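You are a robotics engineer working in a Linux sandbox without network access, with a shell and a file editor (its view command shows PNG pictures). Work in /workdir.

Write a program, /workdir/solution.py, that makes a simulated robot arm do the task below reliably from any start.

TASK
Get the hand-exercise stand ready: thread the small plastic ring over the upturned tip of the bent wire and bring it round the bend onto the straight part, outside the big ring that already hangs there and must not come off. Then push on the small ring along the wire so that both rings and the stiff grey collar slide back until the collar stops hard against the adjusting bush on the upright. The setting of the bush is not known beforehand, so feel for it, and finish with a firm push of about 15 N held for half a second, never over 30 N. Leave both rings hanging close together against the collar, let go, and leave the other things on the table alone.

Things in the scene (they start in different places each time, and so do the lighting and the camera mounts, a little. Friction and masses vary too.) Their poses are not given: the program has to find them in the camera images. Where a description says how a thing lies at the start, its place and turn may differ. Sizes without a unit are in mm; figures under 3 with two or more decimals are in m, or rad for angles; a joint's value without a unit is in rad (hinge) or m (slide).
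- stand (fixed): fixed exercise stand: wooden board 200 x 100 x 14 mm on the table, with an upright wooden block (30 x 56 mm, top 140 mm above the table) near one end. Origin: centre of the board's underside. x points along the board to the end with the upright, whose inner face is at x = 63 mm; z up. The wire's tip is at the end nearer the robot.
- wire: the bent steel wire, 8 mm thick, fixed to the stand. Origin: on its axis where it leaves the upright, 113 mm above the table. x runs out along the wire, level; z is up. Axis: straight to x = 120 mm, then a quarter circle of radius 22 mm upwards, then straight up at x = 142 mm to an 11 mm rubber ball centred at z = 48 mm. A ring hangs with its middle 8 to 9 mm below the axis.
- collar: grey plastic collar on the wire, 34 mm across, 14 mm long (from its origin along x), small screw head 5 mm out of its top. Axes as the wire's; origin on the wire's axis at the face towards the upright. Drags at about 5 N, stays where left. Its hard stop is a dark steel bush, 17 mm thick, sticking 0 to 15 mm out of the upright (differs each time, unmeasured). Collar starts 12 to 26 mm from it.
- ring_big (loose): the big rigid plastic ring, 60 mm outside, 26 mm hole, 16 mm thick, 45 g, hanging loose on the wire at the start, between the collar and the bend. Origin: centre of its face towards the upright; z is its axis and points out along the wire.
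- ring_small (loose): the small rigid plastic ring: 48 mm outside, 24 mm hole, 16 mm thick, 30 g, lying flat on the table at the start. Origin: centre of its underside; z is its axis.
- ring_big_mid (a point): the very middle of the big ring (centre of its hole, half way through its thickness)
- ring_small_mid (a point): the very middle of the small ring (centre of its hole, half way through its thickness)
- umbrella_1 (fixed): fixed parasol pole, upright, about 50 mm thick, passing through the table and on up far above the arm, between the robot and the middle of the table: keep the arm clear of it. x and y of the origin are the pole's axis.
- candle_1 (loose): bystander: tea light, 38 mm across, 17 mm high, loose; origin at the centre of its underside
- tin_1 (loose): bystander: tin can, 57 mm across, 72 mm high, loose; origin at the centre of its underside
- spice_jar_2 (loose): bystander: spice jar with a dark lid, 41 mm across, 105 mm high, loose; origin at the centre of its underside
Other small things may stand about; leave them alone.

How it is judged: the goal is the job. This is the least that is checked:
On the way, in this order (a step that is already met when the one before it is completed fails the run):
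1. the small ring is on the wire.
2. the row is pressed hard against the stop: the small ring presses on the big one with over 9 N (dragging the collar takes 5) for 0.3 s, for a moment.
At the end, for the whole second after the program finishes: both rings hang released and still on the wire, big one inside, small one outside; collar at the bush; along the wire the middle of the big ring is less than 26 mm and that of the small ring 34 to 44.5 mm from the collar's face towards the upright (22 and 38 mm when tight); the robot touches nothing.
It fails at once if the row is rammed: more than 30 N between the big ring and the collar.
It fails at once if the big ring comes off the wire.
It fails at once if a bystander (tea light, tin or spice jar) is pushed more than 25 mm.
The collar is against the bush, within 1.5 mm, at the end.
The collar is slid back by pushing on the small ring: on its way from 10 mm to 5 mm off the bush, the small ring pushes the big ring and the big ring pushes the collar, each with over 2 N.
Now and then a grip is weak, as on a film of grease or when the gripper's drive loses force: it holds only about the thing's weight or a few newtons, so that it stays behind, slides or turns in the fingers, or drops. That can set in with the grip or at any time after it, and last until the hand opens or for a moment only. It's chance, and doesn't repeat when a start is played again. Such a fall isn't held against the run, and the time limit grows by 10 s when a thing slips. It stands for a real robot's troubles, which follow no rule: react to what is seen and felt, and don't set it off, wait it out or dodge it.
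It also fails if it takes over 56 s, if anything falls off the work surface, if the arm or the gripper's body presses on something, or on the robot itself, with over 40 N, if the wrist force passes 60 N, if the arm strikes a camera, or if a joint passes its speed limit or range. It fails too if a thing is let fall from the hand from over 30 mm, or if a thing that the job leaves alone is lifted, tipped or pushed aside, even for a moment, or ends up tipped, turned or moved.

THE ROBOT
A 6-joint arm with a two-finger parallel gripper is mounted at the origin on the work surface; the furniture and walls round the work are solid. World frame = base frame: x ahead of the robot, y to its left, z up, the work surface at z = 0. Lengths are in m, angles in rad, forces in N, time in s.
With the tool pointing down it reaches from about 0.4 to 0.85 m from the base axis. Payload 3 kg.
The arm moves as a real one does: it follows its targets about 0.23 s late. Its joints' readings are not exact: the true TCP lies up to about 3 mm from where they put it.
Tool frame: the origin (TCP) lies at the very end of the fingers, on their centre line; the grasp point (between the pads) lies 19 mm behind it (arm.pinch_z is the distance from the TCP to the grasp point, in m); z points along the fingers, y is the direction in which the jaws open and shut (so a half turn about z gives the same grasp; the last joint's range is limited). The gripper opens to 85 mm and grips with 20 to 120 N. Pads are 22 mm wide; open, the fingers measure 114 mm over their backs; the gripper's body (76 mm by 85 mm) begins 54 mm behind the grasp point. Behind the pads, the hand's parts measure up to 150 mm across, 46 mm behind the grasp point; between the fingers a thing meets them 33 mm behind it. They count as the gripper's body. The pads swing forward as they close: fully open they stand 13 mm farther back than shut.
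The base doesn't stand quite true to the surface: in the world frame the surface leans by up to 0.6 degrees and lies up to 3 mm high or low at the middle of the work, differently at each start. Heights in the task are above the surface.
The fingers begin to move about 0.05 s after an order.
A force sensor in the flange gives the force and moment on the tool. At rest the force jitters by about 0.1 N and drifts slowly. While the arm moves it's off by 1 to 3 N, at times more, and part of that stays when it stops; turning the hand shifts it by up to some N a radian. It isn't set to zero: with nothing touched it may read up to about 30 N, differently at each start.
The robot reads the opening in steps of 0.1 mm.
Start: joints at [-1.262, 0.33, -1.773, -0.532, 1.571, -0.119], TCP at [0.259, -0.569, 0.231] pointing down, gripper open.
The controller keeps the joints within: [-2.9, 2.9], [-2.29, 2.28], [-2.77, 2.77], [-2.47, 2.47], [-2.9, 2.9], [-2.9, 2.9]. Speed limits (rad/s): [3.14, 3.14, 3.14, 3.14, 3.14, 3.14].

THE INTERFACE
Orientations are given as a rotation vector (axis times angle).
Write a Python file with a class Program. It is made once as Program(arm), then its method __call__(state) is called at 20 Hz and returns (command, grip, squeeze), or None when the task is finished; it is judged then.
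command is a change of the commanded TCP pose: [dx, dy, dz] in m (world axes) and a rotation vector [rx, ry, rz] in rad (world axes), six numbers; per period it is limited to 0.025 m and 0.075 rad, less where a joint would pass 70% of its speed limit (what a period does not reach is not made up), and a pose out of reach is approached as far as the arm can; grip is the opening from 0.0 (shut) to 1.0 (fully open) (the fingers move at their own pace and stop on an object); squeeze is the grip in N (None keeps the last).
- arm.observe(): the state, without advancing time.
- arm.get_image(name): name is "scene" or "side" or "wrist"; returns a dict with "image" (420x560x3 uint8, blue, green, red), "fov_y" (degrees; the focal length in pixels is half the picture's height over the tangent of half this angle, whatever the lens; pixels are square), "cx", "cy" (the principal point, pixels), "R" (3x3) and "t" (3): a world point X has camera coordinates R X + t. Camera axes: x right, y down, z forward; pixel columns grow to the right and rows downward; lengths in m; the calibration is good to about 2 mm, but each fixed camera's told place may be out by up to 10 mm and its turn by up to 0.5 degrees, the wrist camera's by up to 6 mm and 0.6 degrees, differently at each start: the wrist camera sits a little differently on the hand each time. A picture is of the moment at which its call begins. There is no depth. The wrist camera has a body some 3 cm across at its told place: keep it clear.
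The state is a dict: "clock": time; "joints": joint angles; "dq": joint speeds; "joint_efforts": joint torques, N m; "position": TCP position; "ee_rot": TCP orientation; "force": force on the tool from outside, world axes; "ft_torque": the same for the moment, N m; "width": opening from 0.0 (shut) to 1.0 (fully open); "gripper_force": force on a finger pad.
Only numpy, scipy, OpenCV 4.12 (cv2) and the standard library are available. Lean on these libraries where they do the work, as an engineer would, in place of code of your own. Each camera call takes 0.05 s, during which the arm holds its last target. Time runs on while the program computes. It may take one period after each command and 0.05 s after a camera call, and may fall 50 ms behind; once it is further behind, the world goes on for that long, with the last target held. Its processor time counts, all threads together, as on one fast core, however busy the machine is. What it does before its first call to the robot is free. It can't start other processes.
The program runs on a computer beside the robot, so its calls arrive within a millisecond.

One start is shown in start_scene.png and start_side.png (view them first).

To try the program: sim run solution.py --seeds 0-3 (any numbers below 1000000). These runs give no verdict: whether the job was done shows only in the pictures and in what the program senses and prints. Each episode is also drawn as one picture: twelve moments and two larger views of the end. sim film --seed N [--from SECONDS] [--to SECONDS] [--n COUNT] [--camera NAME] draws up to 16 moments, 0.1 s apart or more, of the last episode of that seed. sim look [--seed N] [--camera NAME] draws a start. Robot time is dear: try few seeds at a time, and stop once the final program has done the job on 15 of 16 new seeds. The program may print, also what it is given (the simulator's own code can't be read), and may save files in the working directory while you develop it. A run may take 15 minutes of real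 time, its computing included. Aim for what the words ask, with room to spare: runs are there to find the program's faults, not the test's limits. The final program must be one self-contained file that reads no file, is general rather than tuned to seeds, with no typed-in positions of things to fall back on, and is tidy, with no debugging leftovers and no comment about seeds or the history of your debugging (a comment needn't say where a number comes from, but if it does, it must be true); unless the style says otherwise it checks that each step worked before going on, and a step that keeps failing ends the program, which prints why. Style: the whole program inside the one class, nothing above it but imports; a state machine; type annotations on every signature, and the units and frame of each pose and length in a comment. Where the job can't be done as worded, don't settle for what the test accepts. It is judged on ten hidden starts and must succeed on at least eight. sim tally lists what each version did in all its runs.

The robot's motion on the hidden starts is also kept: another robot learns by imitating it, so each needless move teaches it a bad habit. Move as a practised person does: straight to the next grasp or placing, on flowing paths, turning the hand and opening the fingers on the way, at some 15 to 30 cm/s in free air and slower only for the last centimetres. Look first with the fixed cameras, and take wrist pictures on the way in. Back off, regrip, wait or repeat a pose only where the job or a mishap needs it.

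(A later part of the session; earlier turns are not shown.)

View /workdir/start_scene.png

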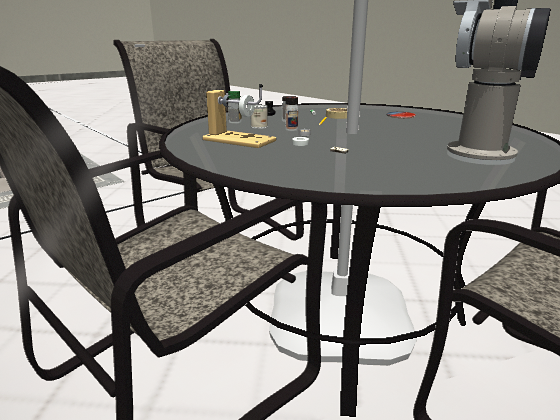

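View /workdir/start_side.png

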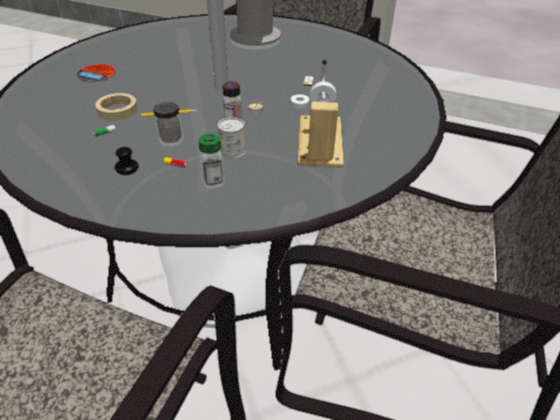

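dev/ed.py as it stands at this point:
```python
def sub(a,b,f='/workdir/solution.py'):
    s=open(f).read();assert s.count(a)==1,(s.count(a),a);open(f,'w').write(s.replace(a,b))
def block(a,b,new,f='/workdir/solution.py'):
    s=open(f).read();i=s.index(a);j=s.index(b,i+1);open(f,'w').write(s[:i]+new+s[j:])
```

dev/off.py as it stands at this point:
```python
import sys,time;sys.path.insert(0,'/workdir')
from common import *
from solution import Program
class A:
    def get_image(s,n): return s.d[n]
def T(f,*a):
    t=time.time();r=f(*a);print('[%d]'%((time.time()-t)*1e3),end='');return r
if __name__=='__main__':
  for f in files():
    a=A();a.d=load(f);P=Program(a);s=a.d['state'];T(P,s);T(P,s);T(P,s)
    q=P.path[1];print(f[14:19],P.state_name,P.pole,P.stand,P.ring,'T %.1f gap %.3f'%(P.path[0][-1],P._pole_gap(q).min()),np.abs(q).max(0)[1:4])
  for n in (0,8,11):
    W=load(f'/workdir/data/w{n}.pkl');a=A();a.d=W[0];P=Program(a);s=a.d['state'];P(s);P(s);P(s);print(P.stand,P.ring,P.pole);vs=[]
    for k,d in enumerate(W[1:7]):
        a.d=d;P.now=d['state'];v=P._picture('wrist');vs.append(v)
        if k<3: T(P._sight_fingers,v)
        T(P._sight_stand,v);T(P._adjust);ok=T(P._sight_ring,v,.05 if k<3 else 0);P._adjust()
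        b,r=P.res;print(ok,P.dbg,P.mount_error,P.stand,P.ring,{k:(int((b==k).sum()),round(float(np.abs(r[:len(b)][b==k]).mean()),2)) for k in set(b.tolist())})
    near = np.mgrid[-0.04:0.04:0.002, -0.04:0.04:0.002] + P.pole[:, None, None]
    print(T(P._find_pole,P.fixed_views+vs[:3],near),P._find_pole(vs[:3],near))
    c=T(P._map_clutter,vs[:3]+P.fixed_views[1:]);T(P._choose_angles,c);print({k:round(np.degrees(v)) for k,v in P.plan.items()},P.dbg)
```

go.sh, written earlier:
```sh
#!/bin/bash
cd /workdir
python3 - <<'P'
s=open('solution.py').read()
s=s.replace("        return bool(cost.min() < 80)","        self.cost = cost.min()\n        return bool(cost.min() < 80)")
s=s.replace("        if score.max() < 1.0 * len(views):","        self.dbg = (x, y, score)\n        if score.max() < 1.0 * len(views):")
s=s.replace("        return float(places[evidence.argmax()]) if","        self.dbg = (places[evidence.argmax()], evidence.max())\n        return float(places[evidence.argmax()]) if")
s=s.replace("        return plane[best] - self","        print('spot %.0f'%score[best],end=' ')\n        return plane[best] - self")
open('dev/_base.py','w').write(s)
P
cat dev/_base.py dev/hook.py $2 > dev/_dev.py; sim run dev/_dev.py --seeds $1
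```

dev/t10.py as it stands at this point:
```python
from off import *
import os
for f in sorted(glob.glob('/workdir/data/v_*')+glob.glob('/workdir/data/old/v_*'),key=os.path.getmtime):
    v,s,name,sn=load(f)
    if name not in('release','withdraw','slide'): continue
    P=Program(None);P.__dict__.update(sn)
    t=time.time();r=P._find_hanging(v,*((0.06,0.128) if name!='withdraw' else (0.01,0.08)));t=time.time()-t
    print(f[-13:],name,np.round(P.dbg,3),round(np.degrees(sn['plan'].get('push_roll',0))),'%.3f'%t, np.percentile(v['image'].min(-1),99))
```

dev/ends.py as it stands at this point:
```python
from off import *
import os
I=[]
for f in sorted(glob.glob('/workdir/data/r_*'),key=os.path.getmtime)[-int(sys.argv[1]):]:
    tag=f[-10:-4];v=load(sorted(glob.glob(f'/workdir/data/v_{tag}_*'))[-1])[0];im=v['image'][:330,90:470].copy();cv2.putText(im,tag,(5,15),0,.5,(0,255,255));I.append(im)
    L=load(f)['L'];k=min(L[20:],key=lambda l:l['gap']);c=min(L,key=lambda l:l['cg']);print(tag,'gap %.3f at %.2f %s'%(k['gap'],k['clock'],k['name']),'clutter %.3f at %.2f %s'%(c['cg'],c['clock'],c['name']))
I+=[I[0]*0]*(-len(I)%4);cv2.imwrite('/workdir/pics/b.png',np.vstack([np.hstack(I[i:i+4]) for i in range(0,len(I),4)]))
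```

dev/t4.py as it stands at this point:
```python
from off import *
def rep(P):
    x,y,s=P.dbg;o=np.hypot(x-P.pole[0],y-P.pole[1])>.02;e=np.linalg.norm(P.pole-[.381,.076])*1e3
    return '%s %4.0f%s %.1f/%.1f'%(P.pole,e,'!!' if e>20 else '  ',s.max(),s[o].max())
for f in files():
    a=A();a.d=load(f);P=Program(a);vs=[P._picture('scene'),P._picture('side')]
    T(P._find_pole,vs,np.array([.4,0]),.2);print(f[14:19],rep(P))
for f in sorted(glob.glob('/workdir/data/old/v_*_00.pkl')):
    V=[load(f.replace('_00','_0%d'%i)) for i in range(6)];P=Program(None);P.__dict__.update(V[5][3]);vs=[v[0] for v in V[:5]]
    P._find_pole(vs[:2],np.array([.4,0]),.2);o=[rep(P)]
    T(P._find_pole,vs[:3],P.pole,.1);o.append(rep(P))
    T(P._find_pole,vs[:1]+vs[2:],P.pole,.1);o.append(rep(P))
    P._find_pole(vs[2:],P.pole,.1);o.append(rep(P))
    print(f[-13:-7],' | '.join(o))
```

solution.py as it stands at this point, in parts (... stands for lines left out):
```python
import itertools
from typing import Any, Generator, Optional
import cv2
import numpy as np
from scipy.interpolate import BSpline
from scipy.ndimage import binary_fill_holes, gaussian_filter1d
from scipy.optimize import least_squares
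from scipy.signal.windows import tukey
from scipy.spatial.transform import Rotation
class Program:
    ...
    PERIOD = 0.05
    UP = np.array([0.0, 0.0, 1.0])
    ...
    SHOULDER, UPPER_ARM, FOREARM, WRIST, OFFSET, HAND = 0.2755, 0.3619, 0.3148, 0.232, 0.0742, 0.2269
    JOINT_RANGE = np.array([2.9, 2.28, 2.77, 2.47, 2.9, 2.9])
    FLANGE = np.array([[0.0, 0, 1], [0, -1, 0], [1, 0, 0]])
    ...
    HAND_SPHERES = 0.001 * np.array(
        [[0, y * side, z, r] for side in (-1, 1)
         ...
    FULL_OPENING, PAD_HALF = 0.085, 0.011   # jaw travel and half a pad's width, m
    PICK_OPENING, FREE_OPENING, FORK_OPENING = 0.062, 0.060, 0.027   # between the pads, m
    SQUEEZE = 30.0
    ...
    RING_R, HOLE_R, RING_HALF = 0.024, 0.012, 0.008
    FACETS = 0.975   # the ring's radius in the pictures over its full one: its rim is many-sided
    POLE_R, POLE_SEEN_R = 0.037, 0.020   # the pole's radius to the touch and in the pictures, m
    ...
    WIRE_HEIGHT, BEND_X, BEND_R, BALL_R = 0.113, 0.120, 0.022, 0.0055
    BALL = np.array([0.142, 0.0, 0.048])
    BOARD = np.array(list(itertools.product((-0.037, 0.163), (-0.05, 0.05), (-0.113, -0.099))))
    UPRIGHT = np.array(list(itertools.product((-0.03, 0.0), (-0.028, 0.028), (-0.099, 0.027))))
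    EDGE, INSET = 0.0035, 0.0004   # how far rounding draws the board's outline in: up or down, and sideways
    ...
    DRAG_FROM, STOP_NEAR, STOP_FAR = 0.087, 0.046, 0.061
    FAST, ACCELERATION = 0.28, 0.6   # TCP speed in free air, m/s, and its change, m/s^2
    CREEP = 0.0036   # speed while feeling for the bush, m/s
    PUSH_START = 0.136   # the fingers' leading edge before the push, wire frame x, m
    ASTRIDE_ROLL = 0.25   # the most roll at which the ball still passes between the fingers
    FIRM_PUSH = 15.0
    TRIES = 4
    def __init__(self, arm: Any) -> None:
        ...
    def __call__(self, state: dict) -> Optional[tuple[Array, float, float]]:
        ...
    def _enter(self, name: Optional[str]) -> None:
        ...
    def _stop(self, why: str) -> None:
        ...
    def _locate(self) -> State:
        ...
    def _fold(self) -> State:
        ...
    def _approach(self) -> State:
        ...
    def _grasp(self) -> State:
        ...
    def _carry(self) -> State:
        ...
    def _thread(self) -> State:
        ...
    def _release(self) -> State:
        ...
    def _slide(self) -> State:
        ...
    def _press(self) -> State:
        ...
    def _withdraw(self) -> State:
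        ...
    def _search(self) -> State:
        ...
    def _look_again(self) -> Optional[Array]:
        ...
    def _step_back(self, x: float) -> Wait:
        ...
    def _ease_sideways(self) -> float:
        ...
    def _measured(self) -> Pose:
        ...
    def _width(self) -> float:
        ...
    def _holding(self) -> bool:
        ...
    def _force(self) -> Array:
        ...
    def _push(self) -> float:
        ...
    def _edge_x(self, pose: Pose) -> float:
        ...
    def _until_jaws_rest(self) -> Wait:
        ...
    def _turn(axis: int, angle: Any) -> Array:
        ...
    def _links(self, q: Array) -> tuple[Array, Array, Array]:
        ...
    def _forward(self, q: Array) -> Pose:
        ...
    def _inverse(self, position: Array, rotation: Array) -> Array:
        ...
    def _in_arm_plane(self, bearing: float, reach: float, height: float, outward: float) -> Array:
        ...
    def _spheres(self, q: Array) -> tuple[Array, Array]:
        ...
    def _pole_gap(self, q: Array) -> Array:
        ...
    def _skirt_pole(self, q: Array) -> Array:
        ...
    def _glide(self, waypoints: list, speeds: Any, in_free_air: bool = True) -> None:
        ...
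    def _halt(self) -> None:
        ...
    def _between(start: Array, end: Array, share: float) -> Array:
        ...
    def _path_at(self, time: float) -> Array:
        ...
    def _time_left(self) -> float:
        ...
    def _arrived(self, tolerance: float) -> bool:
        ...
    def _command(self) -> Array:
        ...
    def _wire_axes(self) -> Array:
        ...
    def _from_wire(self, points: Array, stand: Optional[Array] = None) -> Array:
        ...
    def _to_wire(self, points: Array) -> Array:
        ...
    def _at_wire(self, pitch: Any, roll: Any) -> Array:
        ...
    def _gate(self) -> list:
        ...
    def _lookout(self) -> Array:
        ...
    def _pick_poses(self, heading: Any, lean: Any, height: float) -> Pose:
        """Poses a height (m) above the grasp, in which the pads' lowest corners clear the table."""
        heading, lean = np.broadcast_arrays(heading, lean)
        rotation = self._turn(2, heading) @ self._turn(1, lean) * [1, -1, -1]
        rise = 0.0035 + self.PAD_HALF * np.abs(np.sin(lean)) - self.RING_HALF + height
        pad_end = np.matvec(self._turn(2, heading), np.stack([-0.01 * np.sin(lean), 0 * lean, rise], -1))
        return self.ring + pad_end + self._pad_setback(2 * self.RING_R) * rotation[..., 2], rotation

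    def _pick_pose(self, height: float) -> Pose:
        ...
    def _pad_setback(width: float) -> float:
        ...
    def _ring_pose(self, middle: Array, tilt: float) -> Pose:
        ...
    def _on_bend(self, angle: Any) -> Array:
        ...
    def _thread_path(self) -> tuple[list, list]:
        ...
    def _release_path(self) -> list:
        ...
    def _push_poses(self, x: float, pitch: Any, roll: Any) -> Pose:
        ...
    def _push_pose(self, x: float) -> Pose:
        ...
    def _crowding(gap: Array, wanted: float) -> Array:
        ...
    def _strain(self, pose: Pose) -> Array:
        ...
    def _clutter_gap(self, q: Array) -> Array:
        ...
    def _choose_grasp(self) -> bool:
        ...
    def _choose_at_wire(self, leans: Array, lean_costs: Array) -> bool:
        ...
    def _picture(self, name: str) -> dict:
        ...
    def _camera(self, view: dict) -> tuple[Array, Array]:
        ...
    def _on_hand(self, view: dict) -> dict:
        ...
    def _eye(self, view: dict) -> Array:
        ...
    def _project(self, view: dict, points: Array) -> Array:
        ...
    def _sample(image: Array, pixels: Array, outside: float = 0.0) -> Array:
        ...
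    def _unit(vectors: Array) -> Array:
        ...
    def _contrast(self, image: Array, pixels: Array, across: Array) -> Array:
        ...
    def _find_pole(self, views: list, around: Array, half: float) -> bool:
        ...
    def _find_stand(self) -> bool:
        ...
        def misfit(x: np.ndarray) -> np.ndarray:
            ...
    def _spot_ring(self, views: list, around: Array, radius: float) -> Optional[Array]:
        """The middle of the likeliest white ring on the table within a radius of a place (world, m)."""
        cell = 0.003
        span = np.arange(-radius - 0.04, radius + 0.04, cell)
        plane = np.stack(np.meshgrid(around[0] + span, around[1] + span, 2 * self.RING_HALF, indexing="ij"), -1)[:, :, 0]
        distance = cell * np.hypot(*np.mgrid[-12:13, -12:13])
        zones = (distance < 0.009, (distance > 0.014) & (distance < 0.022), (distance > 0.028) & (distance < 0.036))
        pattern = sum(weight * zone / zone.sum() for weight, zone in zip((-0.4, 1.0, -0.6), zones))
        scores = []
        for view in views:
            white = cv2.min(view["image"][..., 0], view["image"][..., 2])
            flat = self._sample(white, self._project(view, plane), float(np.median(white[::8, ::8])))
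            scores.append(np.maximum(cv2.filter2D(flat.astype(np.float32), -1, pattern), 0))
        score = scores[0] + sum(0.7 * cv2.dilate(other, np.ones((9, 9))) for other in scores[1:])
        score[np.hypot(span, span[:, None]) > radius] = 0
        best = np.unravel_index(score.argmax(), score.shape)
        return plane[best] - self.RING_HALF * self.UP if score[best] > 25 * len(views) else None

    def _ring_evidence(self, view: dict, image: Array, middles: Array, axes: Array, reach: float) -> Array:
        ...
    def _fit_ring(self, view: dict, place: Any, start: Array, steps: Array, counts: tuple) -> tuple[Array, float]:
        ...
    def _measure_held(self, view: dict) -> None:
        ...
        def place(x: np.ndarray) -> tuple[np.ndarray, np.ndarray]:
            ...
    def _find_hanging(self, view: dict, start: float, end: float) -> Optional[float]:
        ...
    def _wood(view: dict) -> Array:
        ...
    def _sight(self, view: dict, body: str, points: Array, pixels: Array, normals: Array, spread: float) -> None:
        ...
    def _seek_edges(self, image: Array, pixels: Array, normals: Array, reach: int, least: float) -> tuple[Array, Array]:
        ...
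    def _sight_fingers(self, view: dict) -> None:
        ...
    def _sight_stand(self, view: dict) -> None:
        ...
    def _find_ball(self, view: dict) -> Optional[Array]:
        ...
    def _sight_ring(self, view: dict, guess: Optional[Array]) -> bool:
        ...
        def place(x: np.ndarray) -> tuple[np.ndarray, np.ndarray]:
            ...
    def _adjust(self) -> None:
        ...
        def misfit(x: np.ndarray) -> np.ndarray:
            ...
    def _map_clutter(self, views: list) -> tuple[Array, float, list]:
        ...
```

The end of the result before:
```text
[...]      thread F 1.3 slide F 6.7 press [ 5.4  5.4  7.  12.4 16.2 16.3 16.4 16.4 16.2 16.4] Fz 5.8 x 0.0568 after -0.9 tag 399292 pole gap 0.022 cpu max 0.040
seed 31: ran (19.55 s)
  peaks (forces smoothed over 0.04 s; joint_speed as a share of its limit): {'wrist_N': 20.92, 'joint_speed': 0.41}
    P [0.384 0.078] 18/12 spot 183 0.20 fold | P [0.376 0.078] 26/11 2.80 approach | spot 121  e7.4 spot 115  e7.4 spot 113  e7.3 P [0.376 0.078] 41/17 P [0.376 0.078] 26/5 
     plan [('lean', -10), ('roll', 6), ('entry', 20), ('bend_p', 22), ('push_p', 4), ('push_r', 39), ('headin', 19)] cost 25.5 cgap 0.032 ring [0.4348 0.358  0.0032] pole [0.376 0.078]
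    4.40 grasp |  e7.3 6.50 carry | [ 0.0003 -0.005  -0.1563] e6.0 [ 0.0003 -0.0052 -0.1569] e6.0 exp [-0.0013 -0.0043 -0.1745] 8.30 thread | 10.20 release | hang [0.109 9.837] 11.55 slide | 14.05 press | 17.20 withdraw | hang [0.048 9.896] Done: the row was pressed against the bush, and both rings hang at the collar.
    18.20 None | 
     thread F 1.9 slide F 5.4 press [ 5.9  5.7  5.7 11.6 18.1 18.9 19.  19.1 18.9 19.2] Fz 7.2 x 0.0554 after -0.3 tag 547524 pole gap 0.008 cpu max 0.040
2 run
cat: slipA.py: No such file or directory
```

```bash
cd /workdir/dev; python3 -c "
from ed import *
sub('rise = 0.0035 + self.PAD_HALF','rise = 0.003 + self.PAD_HALF')"; rm ../data/[vr]_*; ./go.sh 33 dev/slipA.py | grep -v "drawn\|printed";  ./go.sh 30,34 dev/slipB.py | grep -v "drawn\|printed"; ./go.sh 28,32 dev/slipC.py | grep -v "drawn\|printed"; ls /workdir /workdir/*/ | head -60
```

```text
seed 33: ran (23.25 s)
  peaks (forces smoothed over 0.04 s; joint_speed as a share of its limit): {'wrist_N': 16.7, 'joint_speed': 0.41}
    P [0.366 0.076] 10/7 spot 128 0.20 fold | P [0.372 0.076] 15/13 2.85 approach | spot 95  e6.1 spot 98  e6.4 spot 100  e6.7 P [0.38 0.08] 31/9 P [0.38 0.08] 31/11 
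     plan [('lean', 0), ('roll', 0), ('entry', 0), ('bend_p', 36), ('push_p', 16), ('push_r', 0), ('headin', 25)] cost 2.3 cgap 0.014 ring [0.4153 0.2927 0.0059] pole [0.38 0.08]
    4.45 grasp |  e7.1 6.60 carry | SLIP 6.65 6.80 search | spot 100  e6.6 7.80 grasp |  e6.7 9.40 carry | [ 0.0011 -0.0055  0.    ] e6.5 [ 0.0011 -0.0054  0.    ] e6.5 exp [-0.     -0.0065  0.    ] 11.10 thread | 13.70 release | hang [ 0.094 11.362] 14.95 slide | 17.15 press | 20.90 withdraw | hang [ 0.048 13.224] Done: the row was pressed against the bush, and both rings hang at the collar.
    21.90 None | 
     thread F 1.9 slide F 6.3 press [ 4.6  5.   7.3 11.9 16.  16.7 16.9 16.6 16.6 16.6] Fz 2.2 x 0.0533 after -0.6 tag 228683 pole gap 0.020 cpu max 0.056
1 run
seed 30: ran (23.75 s)
  peaks (forces smoothed over 0.04 s; joint_speed as a share of its limit): {'wrist_N': 20.06, 'joint_speed': 0.41}
    P [0.384 0.078] 14/10 spot 161 0.20 fold | P [0.38 0.08] 18/10 2.80 approach | spot 127  e6.5 spot 128  e6.9 spot 130  e7.2 P [0.38 0.08] 36/14 P [0.38 0.08] 28/3 
     plan [('lean', 0), ('roll', 6), ('entry', 20), ('bend_p', 22), ('push_p', 4), ('push_r', 32), ('headin', 30)] cost 11.3 cgap 0.031 ring [0.3962 0.3333 0.0099] pole [0.38 0.08]
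    4.35 grasp |  e7.8 6.45 carry | SLIP 7.35 7.60 search | spot 164 spot 164 8.30 approach | spot 130  e8.1 spot 131  e8.1 spot 131  e8.1 
     plan [('lean', -10), ('roll', 6), ('entry', 14), ('bend_p', 22), ('push_p', 4), ('push_r', 32), ('headin', 29)] cost 10.7 cgap 0.017 ring [0.422 0.341 0.008] pole [0.38 0.08]
    8.95 grasp |  e8.1 11.00 carry | [-0.0013 -0.0012 -0.1909] e5.9 [-0.0025  0.0002 -0.2774] e5.8 exp [-0.0017 -0.0046 -0.1745] 12.65 thread | 14.60 release | hang [ 0.099 10.622] 15.95 slide | 18.45 press | 21.40 withdraw | hang [ 0.049 11.284] Done: the row was pressed against the bush, and both rings hang at the collar.
    22.40 None | 
     thread F 1.3 slide F 6.9 press [ 5.3  5.5  5.8 12.7 17.1 17.2 17.1 17.1 17.  17. ] Fz 6.8 x 0.0564 after -0.2 tag 399292 pole gap 0.023 cpu max 0.061
seed 34: ran (27.25 s)
  peaks (forces smoothed over 0.04 s; joint_speed as a share of its limit): {'wrist_N': 17.2, 'joint_speed': 0.41}
    P [0.382 0.096] 19/13 spot 160 0.20 fold | P [0.382 0.092] 20/17 2.85 approach | spot 112  e7.0 spot 110  e7.2 spot 109  e7.4 P [0.38  0.078] 26/18 P [0.38  0.078] 31/5 
     plan [('lean', 0), ('roll', 0), ('entry', 0), ('bend_p', 29), ('push_p', 16), ('push_r', 0), ('headin', 24)] cost 2.6 cgap 0.039 ring [0.4201 0.2848 0.0037] pole [0.38  0.078]
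    4.35 grasp |  e6.2 6.50 carry | SLIP 7.45 7.70 search | spot 163 spot 163 8.45 approach | spot 110  e7.1 spot 110  e7.1 spot 108  e7.1 
     plan [('lean', 30), ('roll', 0), ('entry', 0), ('bend_p', 22), ('push_p', 16), ('push_r', 0), ('headin', 91)] cost 3.4 cgap 0.021 ring [0.442  0.2683 0.0049] pole [0.38  0.078]
    9.25 grasp |  e6.7 12.10 carry | [ 0.0057 -0.002   0.5274] e5.9 [ 0.0057 -0.0022  0.5297] e5.9 exp [ 0.0053 -0.0033  0.5236] 14.15 thread | 17.25 release | hang [ 0.108 12.311] 18.10 slide | 20.25 press | 24.95 withdraw | hang [ 0.045 12.985] Done: the row was pressed against the bush, and both rings hang at the collar.
    25.90 None | 
     thread F 4.7 slide F 6.6 press [ 4.   5.5  9.6 13.9 16.  16.1 15.8 15.9 16.  15.9] Fz 2.4 x 0.0505 after -0.6 tag 624881 pole gap 0.019 cpu max 0.063
2 run
seed 28: ran (22.1 s)
  peaks (forces smoothed over 0.04 s; joint_speed as a share of its limit): {'wrist_N': 16.62, 'joint_speed': 0.41}
    P [0.374 0.086] 16/12 spot 109 0.20 fold | P [0.38 0.08] 19/10 2.85 approach | spot 118  e7.3 spot 117  e7.1 spot 116  e7.3 P [0.378 0.078] 38/18 P [0.378 0.078] 30/7 
     plan [('lean', 0), ('roll', 0), ('entry', 0), ('bend_p', 36), ('push_p', 16), ('push_r', 0), ('headin', 93)] cost 8.3 cgap 0.008 ring [0.4788 0.2036 0.0036] pole [0.378 0.078]
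    4.35 grasp |  e7.0 7.10 carry | [ 0.001  -0.0078  0.0096] e4.3 [-0.0004 -0.0073 -0.1106] e4.1 exp [-0.0001 -0.0064  0.    ] 9.45 thread | SLIP 9.80 9.95 release | hang [ 0.084 12.126] 11.25 slide | 13.45 press | 19.75 withdraw | hang [ 0.038 13.057] Done: the row was pressed against the bush, and both rings hang at the collar.
    20.75 None | 
     thread F 0.6 slide F 1.1 press [ 4.5  4.4  8.9 13.8 15.7 15.9 15.9 15.9 15.8 15.9] Fz 2.4 x 0.0444 after -0.6 tag 439580 pole gap 0.015 cpu max 0.058
seed 32: ran (20.55 s)
  peaks (forces smoothed over 0.04 s; joint_speed as a share of its limit): {'wrist_N': 17.56, 'joint_speed': 0.42}
    P [0.376 0.082] 17/11 spot 148 0.20 fold | P [0.378 0.08 ] 29/16 2.85 approach | spot 99  e6.0 spot 100  e6.3 spot 99  e6.6 P [0.378 0.078] 60/19 P [0.378 0.078] 42/9 
     plan [('lean', 10), ('roll', 17), ('entry', 7), ('bend_p', 29), ('push_p', 4), ('push_r', 32), ('headin', 54)] cost 7.5 cgap 0.009 ring [0.3873 0.1742 0.0102] pole [0.378 0.078]
    4.30 grasp |  e6.5 6.70 carry | [ 0.0024 -0.001   0.1582] e5.7 [ 0.0024 -0.0009  0.1576] e5.7 exp [ 0.001  -0.0047  0.1745] 8.55 thread | SLIP 9.15 9.30 release | hang [ 0.085 10.022] 12.45 slide | 14.85 press | 18.15 withdraw | hang [ 0.049 10.031] Done: the row was pressed against the bush, and both rings hang at the collar.
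    19.20 None | 
     thread F 0.9 slide F 6.9 press [ 5.3  6.4  6.5 11.3 16.1 16.5 16.9 16.8 16.7 16.7] Fz 6.4 x 0.0547 after -0.5 tag 366602 pole gap 0.012 cpu max 0.055
2 run
/workdir:
data
dev
pics
solution.py
start_scene.png
start_side.png

/workdir/data/:
ident.pkl
lay.pkl
lay2.pkl
old
r_228683.pkl
r_366602.pkl
r_399292.pkl
r_439580.pkl
r_624881.pkl
s_0_3631.pkl
s_10_59080.pkl
s_11_14109.pkl
s_12_36944.pkl
s_13_62502.pkl
s_14_48323.pkl
s_15_84151.pkl
s_16_72672.pkl
s_17_21052.pkl
s_18_5075.pkl
s_19_6210.pkl
s_1_60373.pkl
s_2_15802.pkl
s_3_39069.pkl
s_4_46628.pkl
s_5_66993.pkl
s_6_88391.pkl
s_7_8455.pkl
s_8_41509.pkl
s_9_73702.pkl
shape.pkl
v_228683_00.pkl
v_228683_01.pkl
v_228683_02.pkl
v_228683_03.pkl
v_228683_04.pkl
v_228683_05.pkl
v_228683_06.pkl
v_228683_07.pkl
v_228683_08.pkl
v_228683_09.pkl
v_228683_10.pkl
v_228683_11.pkl
v_228683_12.pkl
v_228683_13.pkl
v_366602_00.pkl
v_366602_01.pkl
v_366602_02.pkl
v_366602_03.pkl
v_366602_04.pkl
v_366602_05.pkl
v_366602_06.pkl
```

```bash
cd /workdir/dev; cat > t12.py <<'E'
from off import *
import os,re
src=open('/workdir/solution.py').read().replace("        return plane[best] - self","        far=np.linalg.norm(plane-plane[best],axis=-1)>0.045;self.dbg=(round(score[best]),round(score[far].max()),round(scores[0][best]));self.second=plane[np.unravel_index((score*far).argmax(),score.shape)]-[0,0,.008]\n        return plane[best] - self")
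G={};exec(src,G);Q=G['Program']
for f in files():
    a=A();a.d=load(f);P=Q(a);s=a.d['state'];P(s);P(s);P(s);print(f[14:19],P.dbg,end='; ')
print()
for f in sorted(glob.glob('/workdir/data/old/v_*')):
    v,s,name,sn=load(f)
    if name!='approach' or not f.endswith('05.pkl'): continue
    P=Q(None);P.__dict__.update(sn);P.sightings=[]
    r=P._spot_ring([v],P.ring,0.2);d=P.dbg
    fit=P._fit_ring;ev=[]
    P._fit_ring=lambda *a:(lambda r:(ev.append(round(r[1],1)),r)[1])(fit(*a))
    P._sight_ring(v,r);P._sight_ring(v,P.second);print(f[-13:-7],d,ev,end='; ')
E
python3 t12.py
```

```text
s_0_3 (139, 64, 79); s_1_6 (91, 72, 80); s_2_1 (166, 81, 97); s_3_3 (158, 62, 104); s_4_4 (130, 42, 92); s_5_6 (176, 44, 110); s_6_8 (151, 64, 93); s_7_8 (107, 87, 96); s_8_4 (110, 41, 85); s_9_7 (106, 38, 88); s_10_ (112, 60, 84); s_11_ (109, 67, 76); s_12_ (179, 44, 111); s_13_ (146, 66, 78); s_14_ (129, 74, 120); s_15_ (109, 54, 92); s_16_ (153, 44, 100); s_17_ (105, 81, 93); s_18_ (164, 46, 116); s_19_ (107, 104, 91); 
228683 (100, 36, 100) [6.7, 2.9]; 271851 (124, 35, 124) [7.6, 2.9]; 345766 (121, 45, 121) [7.1, 2.9]; 350745 (47, 41, 47) [4.7, 3.0]; 366602 (100, 40, 100) [6.6, 3.2]; 397606 (110, 44, 110) [6.9, 3.3]; 399292 (131, 34, 131) [7.2, 2.9]; 439580 (117, 30, 117) [7.3, 2.7]; 457124 (109, 37, 109) [7.0, 2.6]; 507371 (121, 38, 121) [7.5, 2.6]; 547524 (114, 37, 114) [7.4, 2.6]; 586876 (114, 33, 114) [7.6, 2.6]; 624881 (111, 27, 111) [7.4, 3.0];
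```

```bash
cd /workdir/dev; cat > t13.py <<'E'
from off import *
exec(open('t12.py').read().split('for f in files')[0])
I=[]
for f in files():
    if f[14:19] not in('s_1_6','s_7_8','s_17_','s_19_','s_2_1','s_14_'): continue
    a=A();a.d=load(f);P=Q(a);s=a.d['state'];P(s);P(s);P(s);row=[]
    for v in P.fixed_views:
        im=v['image'].copy()
        for p,c in((P.ring,(0,255,0)),(P.second,(0,0,255))): cv2.circle(im,tuple(P._project(v,p).round().astype(int)),16,c,1)
        c=P._project(v,P.ring);row.append(cv2.resize(cv2.getRectSubPix(im,(220,150),tuple(c)),None,fx=2,fy=2))
    I.append(np.hstack(row))
cv2.imwrite('/workdir/pics/b.png',np.vstack([np.hstack(I[i:i+2]) for i in range(0,6,2)]))
E
python3 t13.py
```

View /workdir/pics/b.png

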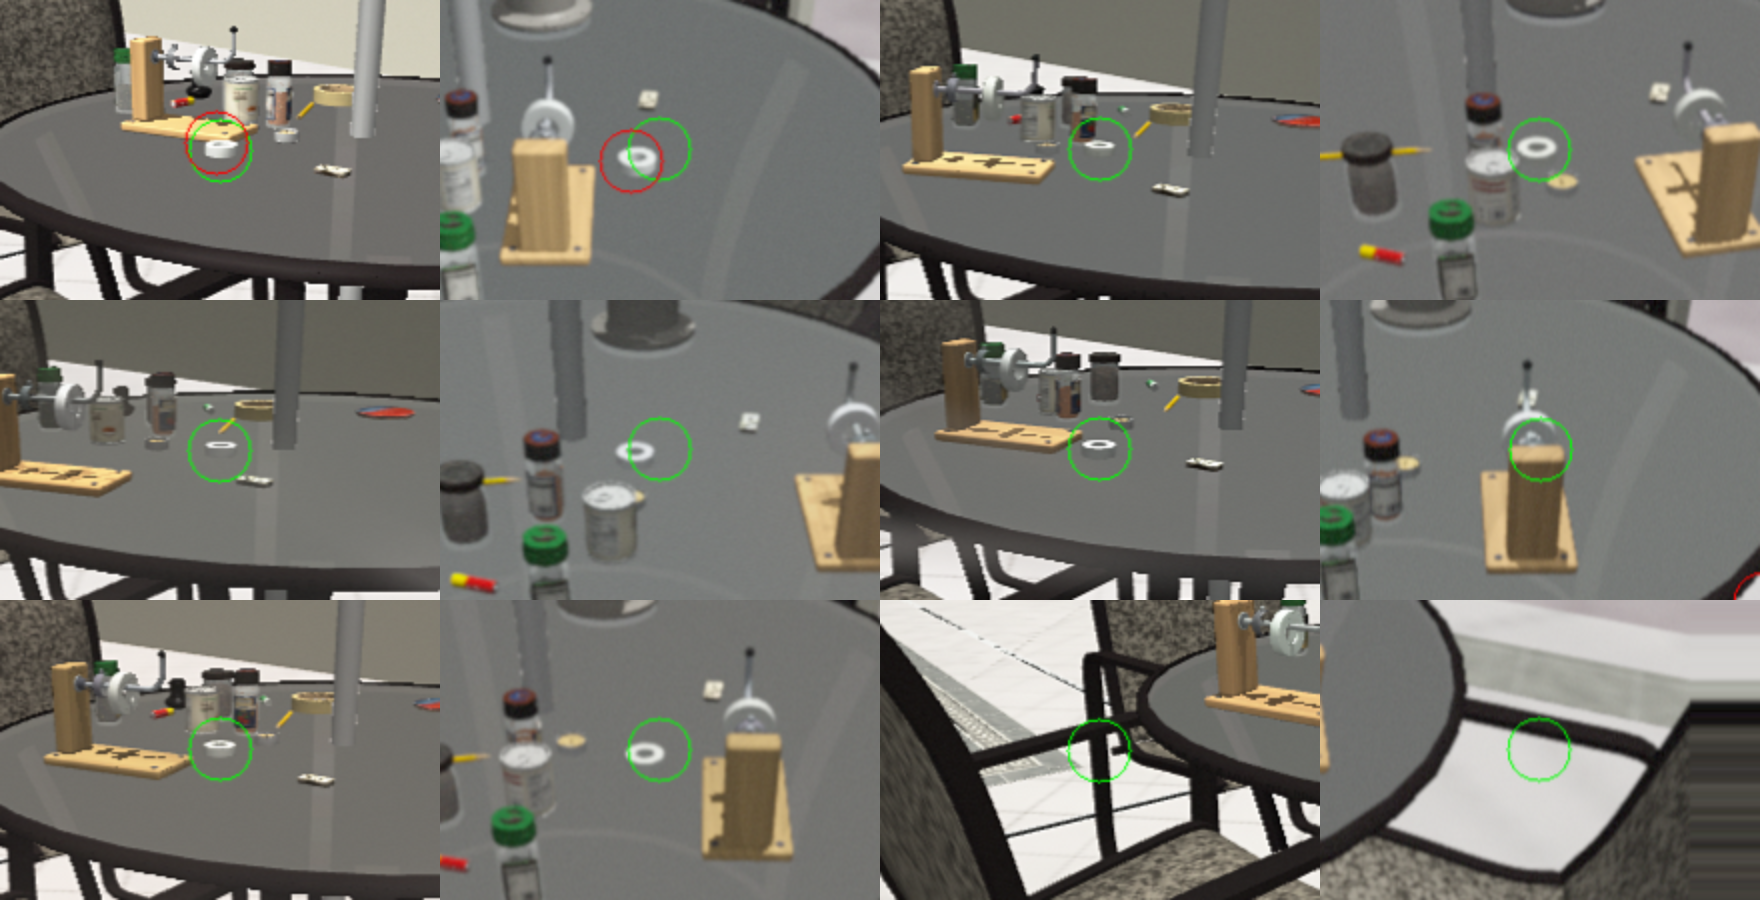

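```bash
cd /workdir/dev; cat > e21.py <<'E'
from ed import *
block("        zones = (distance < 0.009","        score[np.hypot(span",'''        hole, band, surround = (zone / zone.sum() for zone in (
            distance < 0.009, (distance > 0.014) & (distance < 0.022), (distance > 0.028) & (distance < 0.036)))
        score = np.zeros(plane.shape[:2], np.float32)
        for view in views:
            white = cv2.min(view["image"][..., 0], view["image"][..., 2]).astype(np.float32)
            flat = self._sample(white, self._project(view, plane), np.nan)
            flat = np.nan_to_num(flat - np.nanmedian(flat[::4, ::4]))   # whiteness over the table's
            match = np.maximum(cv2.filter2D(flat, -1, band - 0.4 * hole)
                               - cv2.filter2D(0.6 * np.abs(flat), -1, surround), 0)
            # A camera that looks flatly at the table places things poorly along its line of sight.
            sight = around - self._eye(view)
            doubt = np.rint(np.clip(0.009 / cell * sight[1::-1] / sight[2], -15, 15)).astype(int)   # cells
            smear = cv2.line(np.zeros((35, 35), np.uint8), tuple(17 - doubt), tuple(17 + doubt), 1, 3)
            score += 0.3 * match + 0.7 * cv2.dilate(match, smear)
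''')
E
python3 e21.py; cat > t13.py <<'E'
from off import *
exec(open('t12.py').read().split('for f in files')[0].replace(",round(scores[0][best])","").replace('>0.045','>0.07'))
I=[];D=[load(f) for f in files()];seen=set()
for f in sorted(glob.glob('/workdir/data/old/v_*_00.pkl')):
    v,s,_,_=load(f);D.append({'scene':v,'side':load(f.replace('_00.','_01.'))[0],'state':s})
for d in D:
    a=A();a.d=d;P=Q(a);s=d['state'];P(s);P(s);t=time.process_time();P(s);t=time.process_time()-t;row=[];print(P.dbg,'%.3f'%t,end='; ')
    for v in P.fixed_views:
        im=v['image'].copy();c=P._project(v,P.ring);cv2.circle(im,tuple(c.round().astype(int)),16,(0,255,0),1)
        row.append(cv2.resize(cv2.getRectSubPix(im,(70,50),tuple(c)),None,fx=2,fy=2))
    im=np.hstack(row);cv2.putText(im,str(P.dbg),(2,12),0,.45,(0,255,255));I.append(im)
I+=[I[0]*0]*(-len(I)%6);cv2.imwrite('/workdir/pics/b.png',np.vstack([np.hstack(I[i:i+6]) for i in range(0,len(I),6)]))
print()
for f in sorted(glob.glob('/workdir/data/old/v_*')):
    v,s,name,sn=load(f)
    if name!='approach': continue
    P=Q(None);P.__dict__.update(sn);P.sightings=[]
    r=P._spot_ring([v],P.ring,0.2);d=P.dbg
    fit=P._fit_ring;ev=[]
    P._fit_ring=lambda *a:(lambda r:(ev.append(round(r[1],1)),r)[1])(fit(*a))
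    P._sight_ring(v,r);P._sight_ring(v,P.second);print(f[-13:-4],d,ev,end='; ')
E
python3 t13.py
```

View /workdir/pics/b.png

```text
(152, 67) 0.032; (110, 59) 0.031; (182, 78) 0.032; (160, 72) 0.033; (135, 64) 0.032; (188, 75) 0.032; (167, 62) 0.031; (154, 69) 0.032; (106, 54) 0.035; (114, 71) 0.032; (148, 91) 0.032; (106, 55) 0.032; (180, 74) 0.032; (154, 60) 0.031; (123, 81) 0.032; (100, 65) 0.031; (166, 70) 0.031; (147, 65) 0.031; (152, 62) 0.032; (150, 64) 0.032; (133, 61) 0.032; (180, 74) 0.032; (176, 63) 0.033; (92, 57) 0.032; (163, 73) 0.032; (150, 73) 0.031; (158, 66) 0.033; (139, 60) 0.032; (98, 58) 0.033; (129, 58) 0.032; (141, 62) 0.033; (106, 54) 0.035; (137, 54) 0.032; (174, 73) 0.032; (184, 73) 0.033; (170, 78) 0.033; (173, 68) 0.033; (160, 72) 0.033; (188, 75) 0.033; 
228683_03 (93, 28) [6.1, 2.9]; 228683_04 (97, 30) [6.4, 2.9]; 228683_05 (99, 30) [6.7, 2.9]; 271851_03 (120, 36) [7.0, 3.0]; 271851_04 (122, 37) [7.2, 2.9]; 271851_05 (124, 35) [7.6, 2.9]; 345766_03 (119, 39) [6.4, 3.5]; 345766_04 (119, 35) [6.8, 2.9]; 345766_05 (120, 35) [7.1, 3.0]; 350745_03 (76, 36) [5.8, 3.5]; 350745_04 (54, 38) [5.1, 3.2]; 350745_05 (46, 40) [4.7, 3.1]; 366602_03 (97, 29) [6.0, 1.9]; 366602_04 (98, 27) [6.4, 2.6]; 366602_05 (100, 22) [6.6, 2.1]; 397606_03 (110, 27) [6.5, 3.0]; 397606_04 (109, 39) [6.7, 3.4]; 397606_05 (110, 40) [6.9, 3.3]; 399292_03 (124, 31) [6.5, 2.8]; 399292_04 (127, 34) [6.9, 2.8]; 399292_05 (130, 34) [7.2, 2.9]; 424641_02 (111, 32) [5.9, 2.8]; 424641_03 (112, 33) [6.3, 2.7]; 424641_04 (112, 32) [6.6, 2.7]; 439580_03 (117, 26) [7.3, 3.2]; 439580_04 (115, 15) [7.1, 1.8]; 439580_05 (116, 19) [7.3, 2.7]; 457124_03 (109, 45) [6.9, 3.9]; 457124_04 (107, 32) [6.9, 3.2]; 457124_05 (108, 33) [7.0, 2.7]; 503402_02 (98, 34) [6.8, 3.1]; 503402_03 (98, 39) [6.8, 3.0]; 503402_04 (98, 36) [7.0, 2.9]; 507371_03 (118, 21) [7.1, 2.7]; 507371_04 (120, 46) [7.2, 3.2]; 507371_05 (121, 36) [7.5, 2.6]; 513039_02 (101, 25) [7.0, 2.7]; 513039_03 (99, 21) [7.2, 2.2];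 513039_04 (99, 20) [7.3, 2.2]; 547524_03 (118, 32) [7.4, 3.0]; 547524_04 (115, 31) [7.4, 3.0]; 547524_05 (113, 17) [7.4, 2.6]; 559478_02 (117, 31) [7.2, 2.9]; 559478_03 (118, 18) [7.4, 3.3]; 559478_04 (118, 31) [7.8, 2.9]; 586876_03 (115, 32) [7.0, 3.0]; 586876_04 (115, 23) [7.3, 2.7]; 586876_05 (114, 19) [7.6, 2.7]; 624881_03 (110, 30) [7.0, 3.0]; 624881_04 (108, 25) [7.2, 2.8]; 624881_05 (110, 20) [7.4, 2.5]; 671205_02 (109, 15) [7.0, 2.6]; 671205_03 (111, 13) [7.4, 2.6]; 671205_04 (109, 14) [7.6, 2.5]; 685331_02 (101, 25) [7.0, 3.0]; 685331_03 (99, 22) [7.0, 2.8]; 685331_04 (93, 17) [7.1, 2.7];
```

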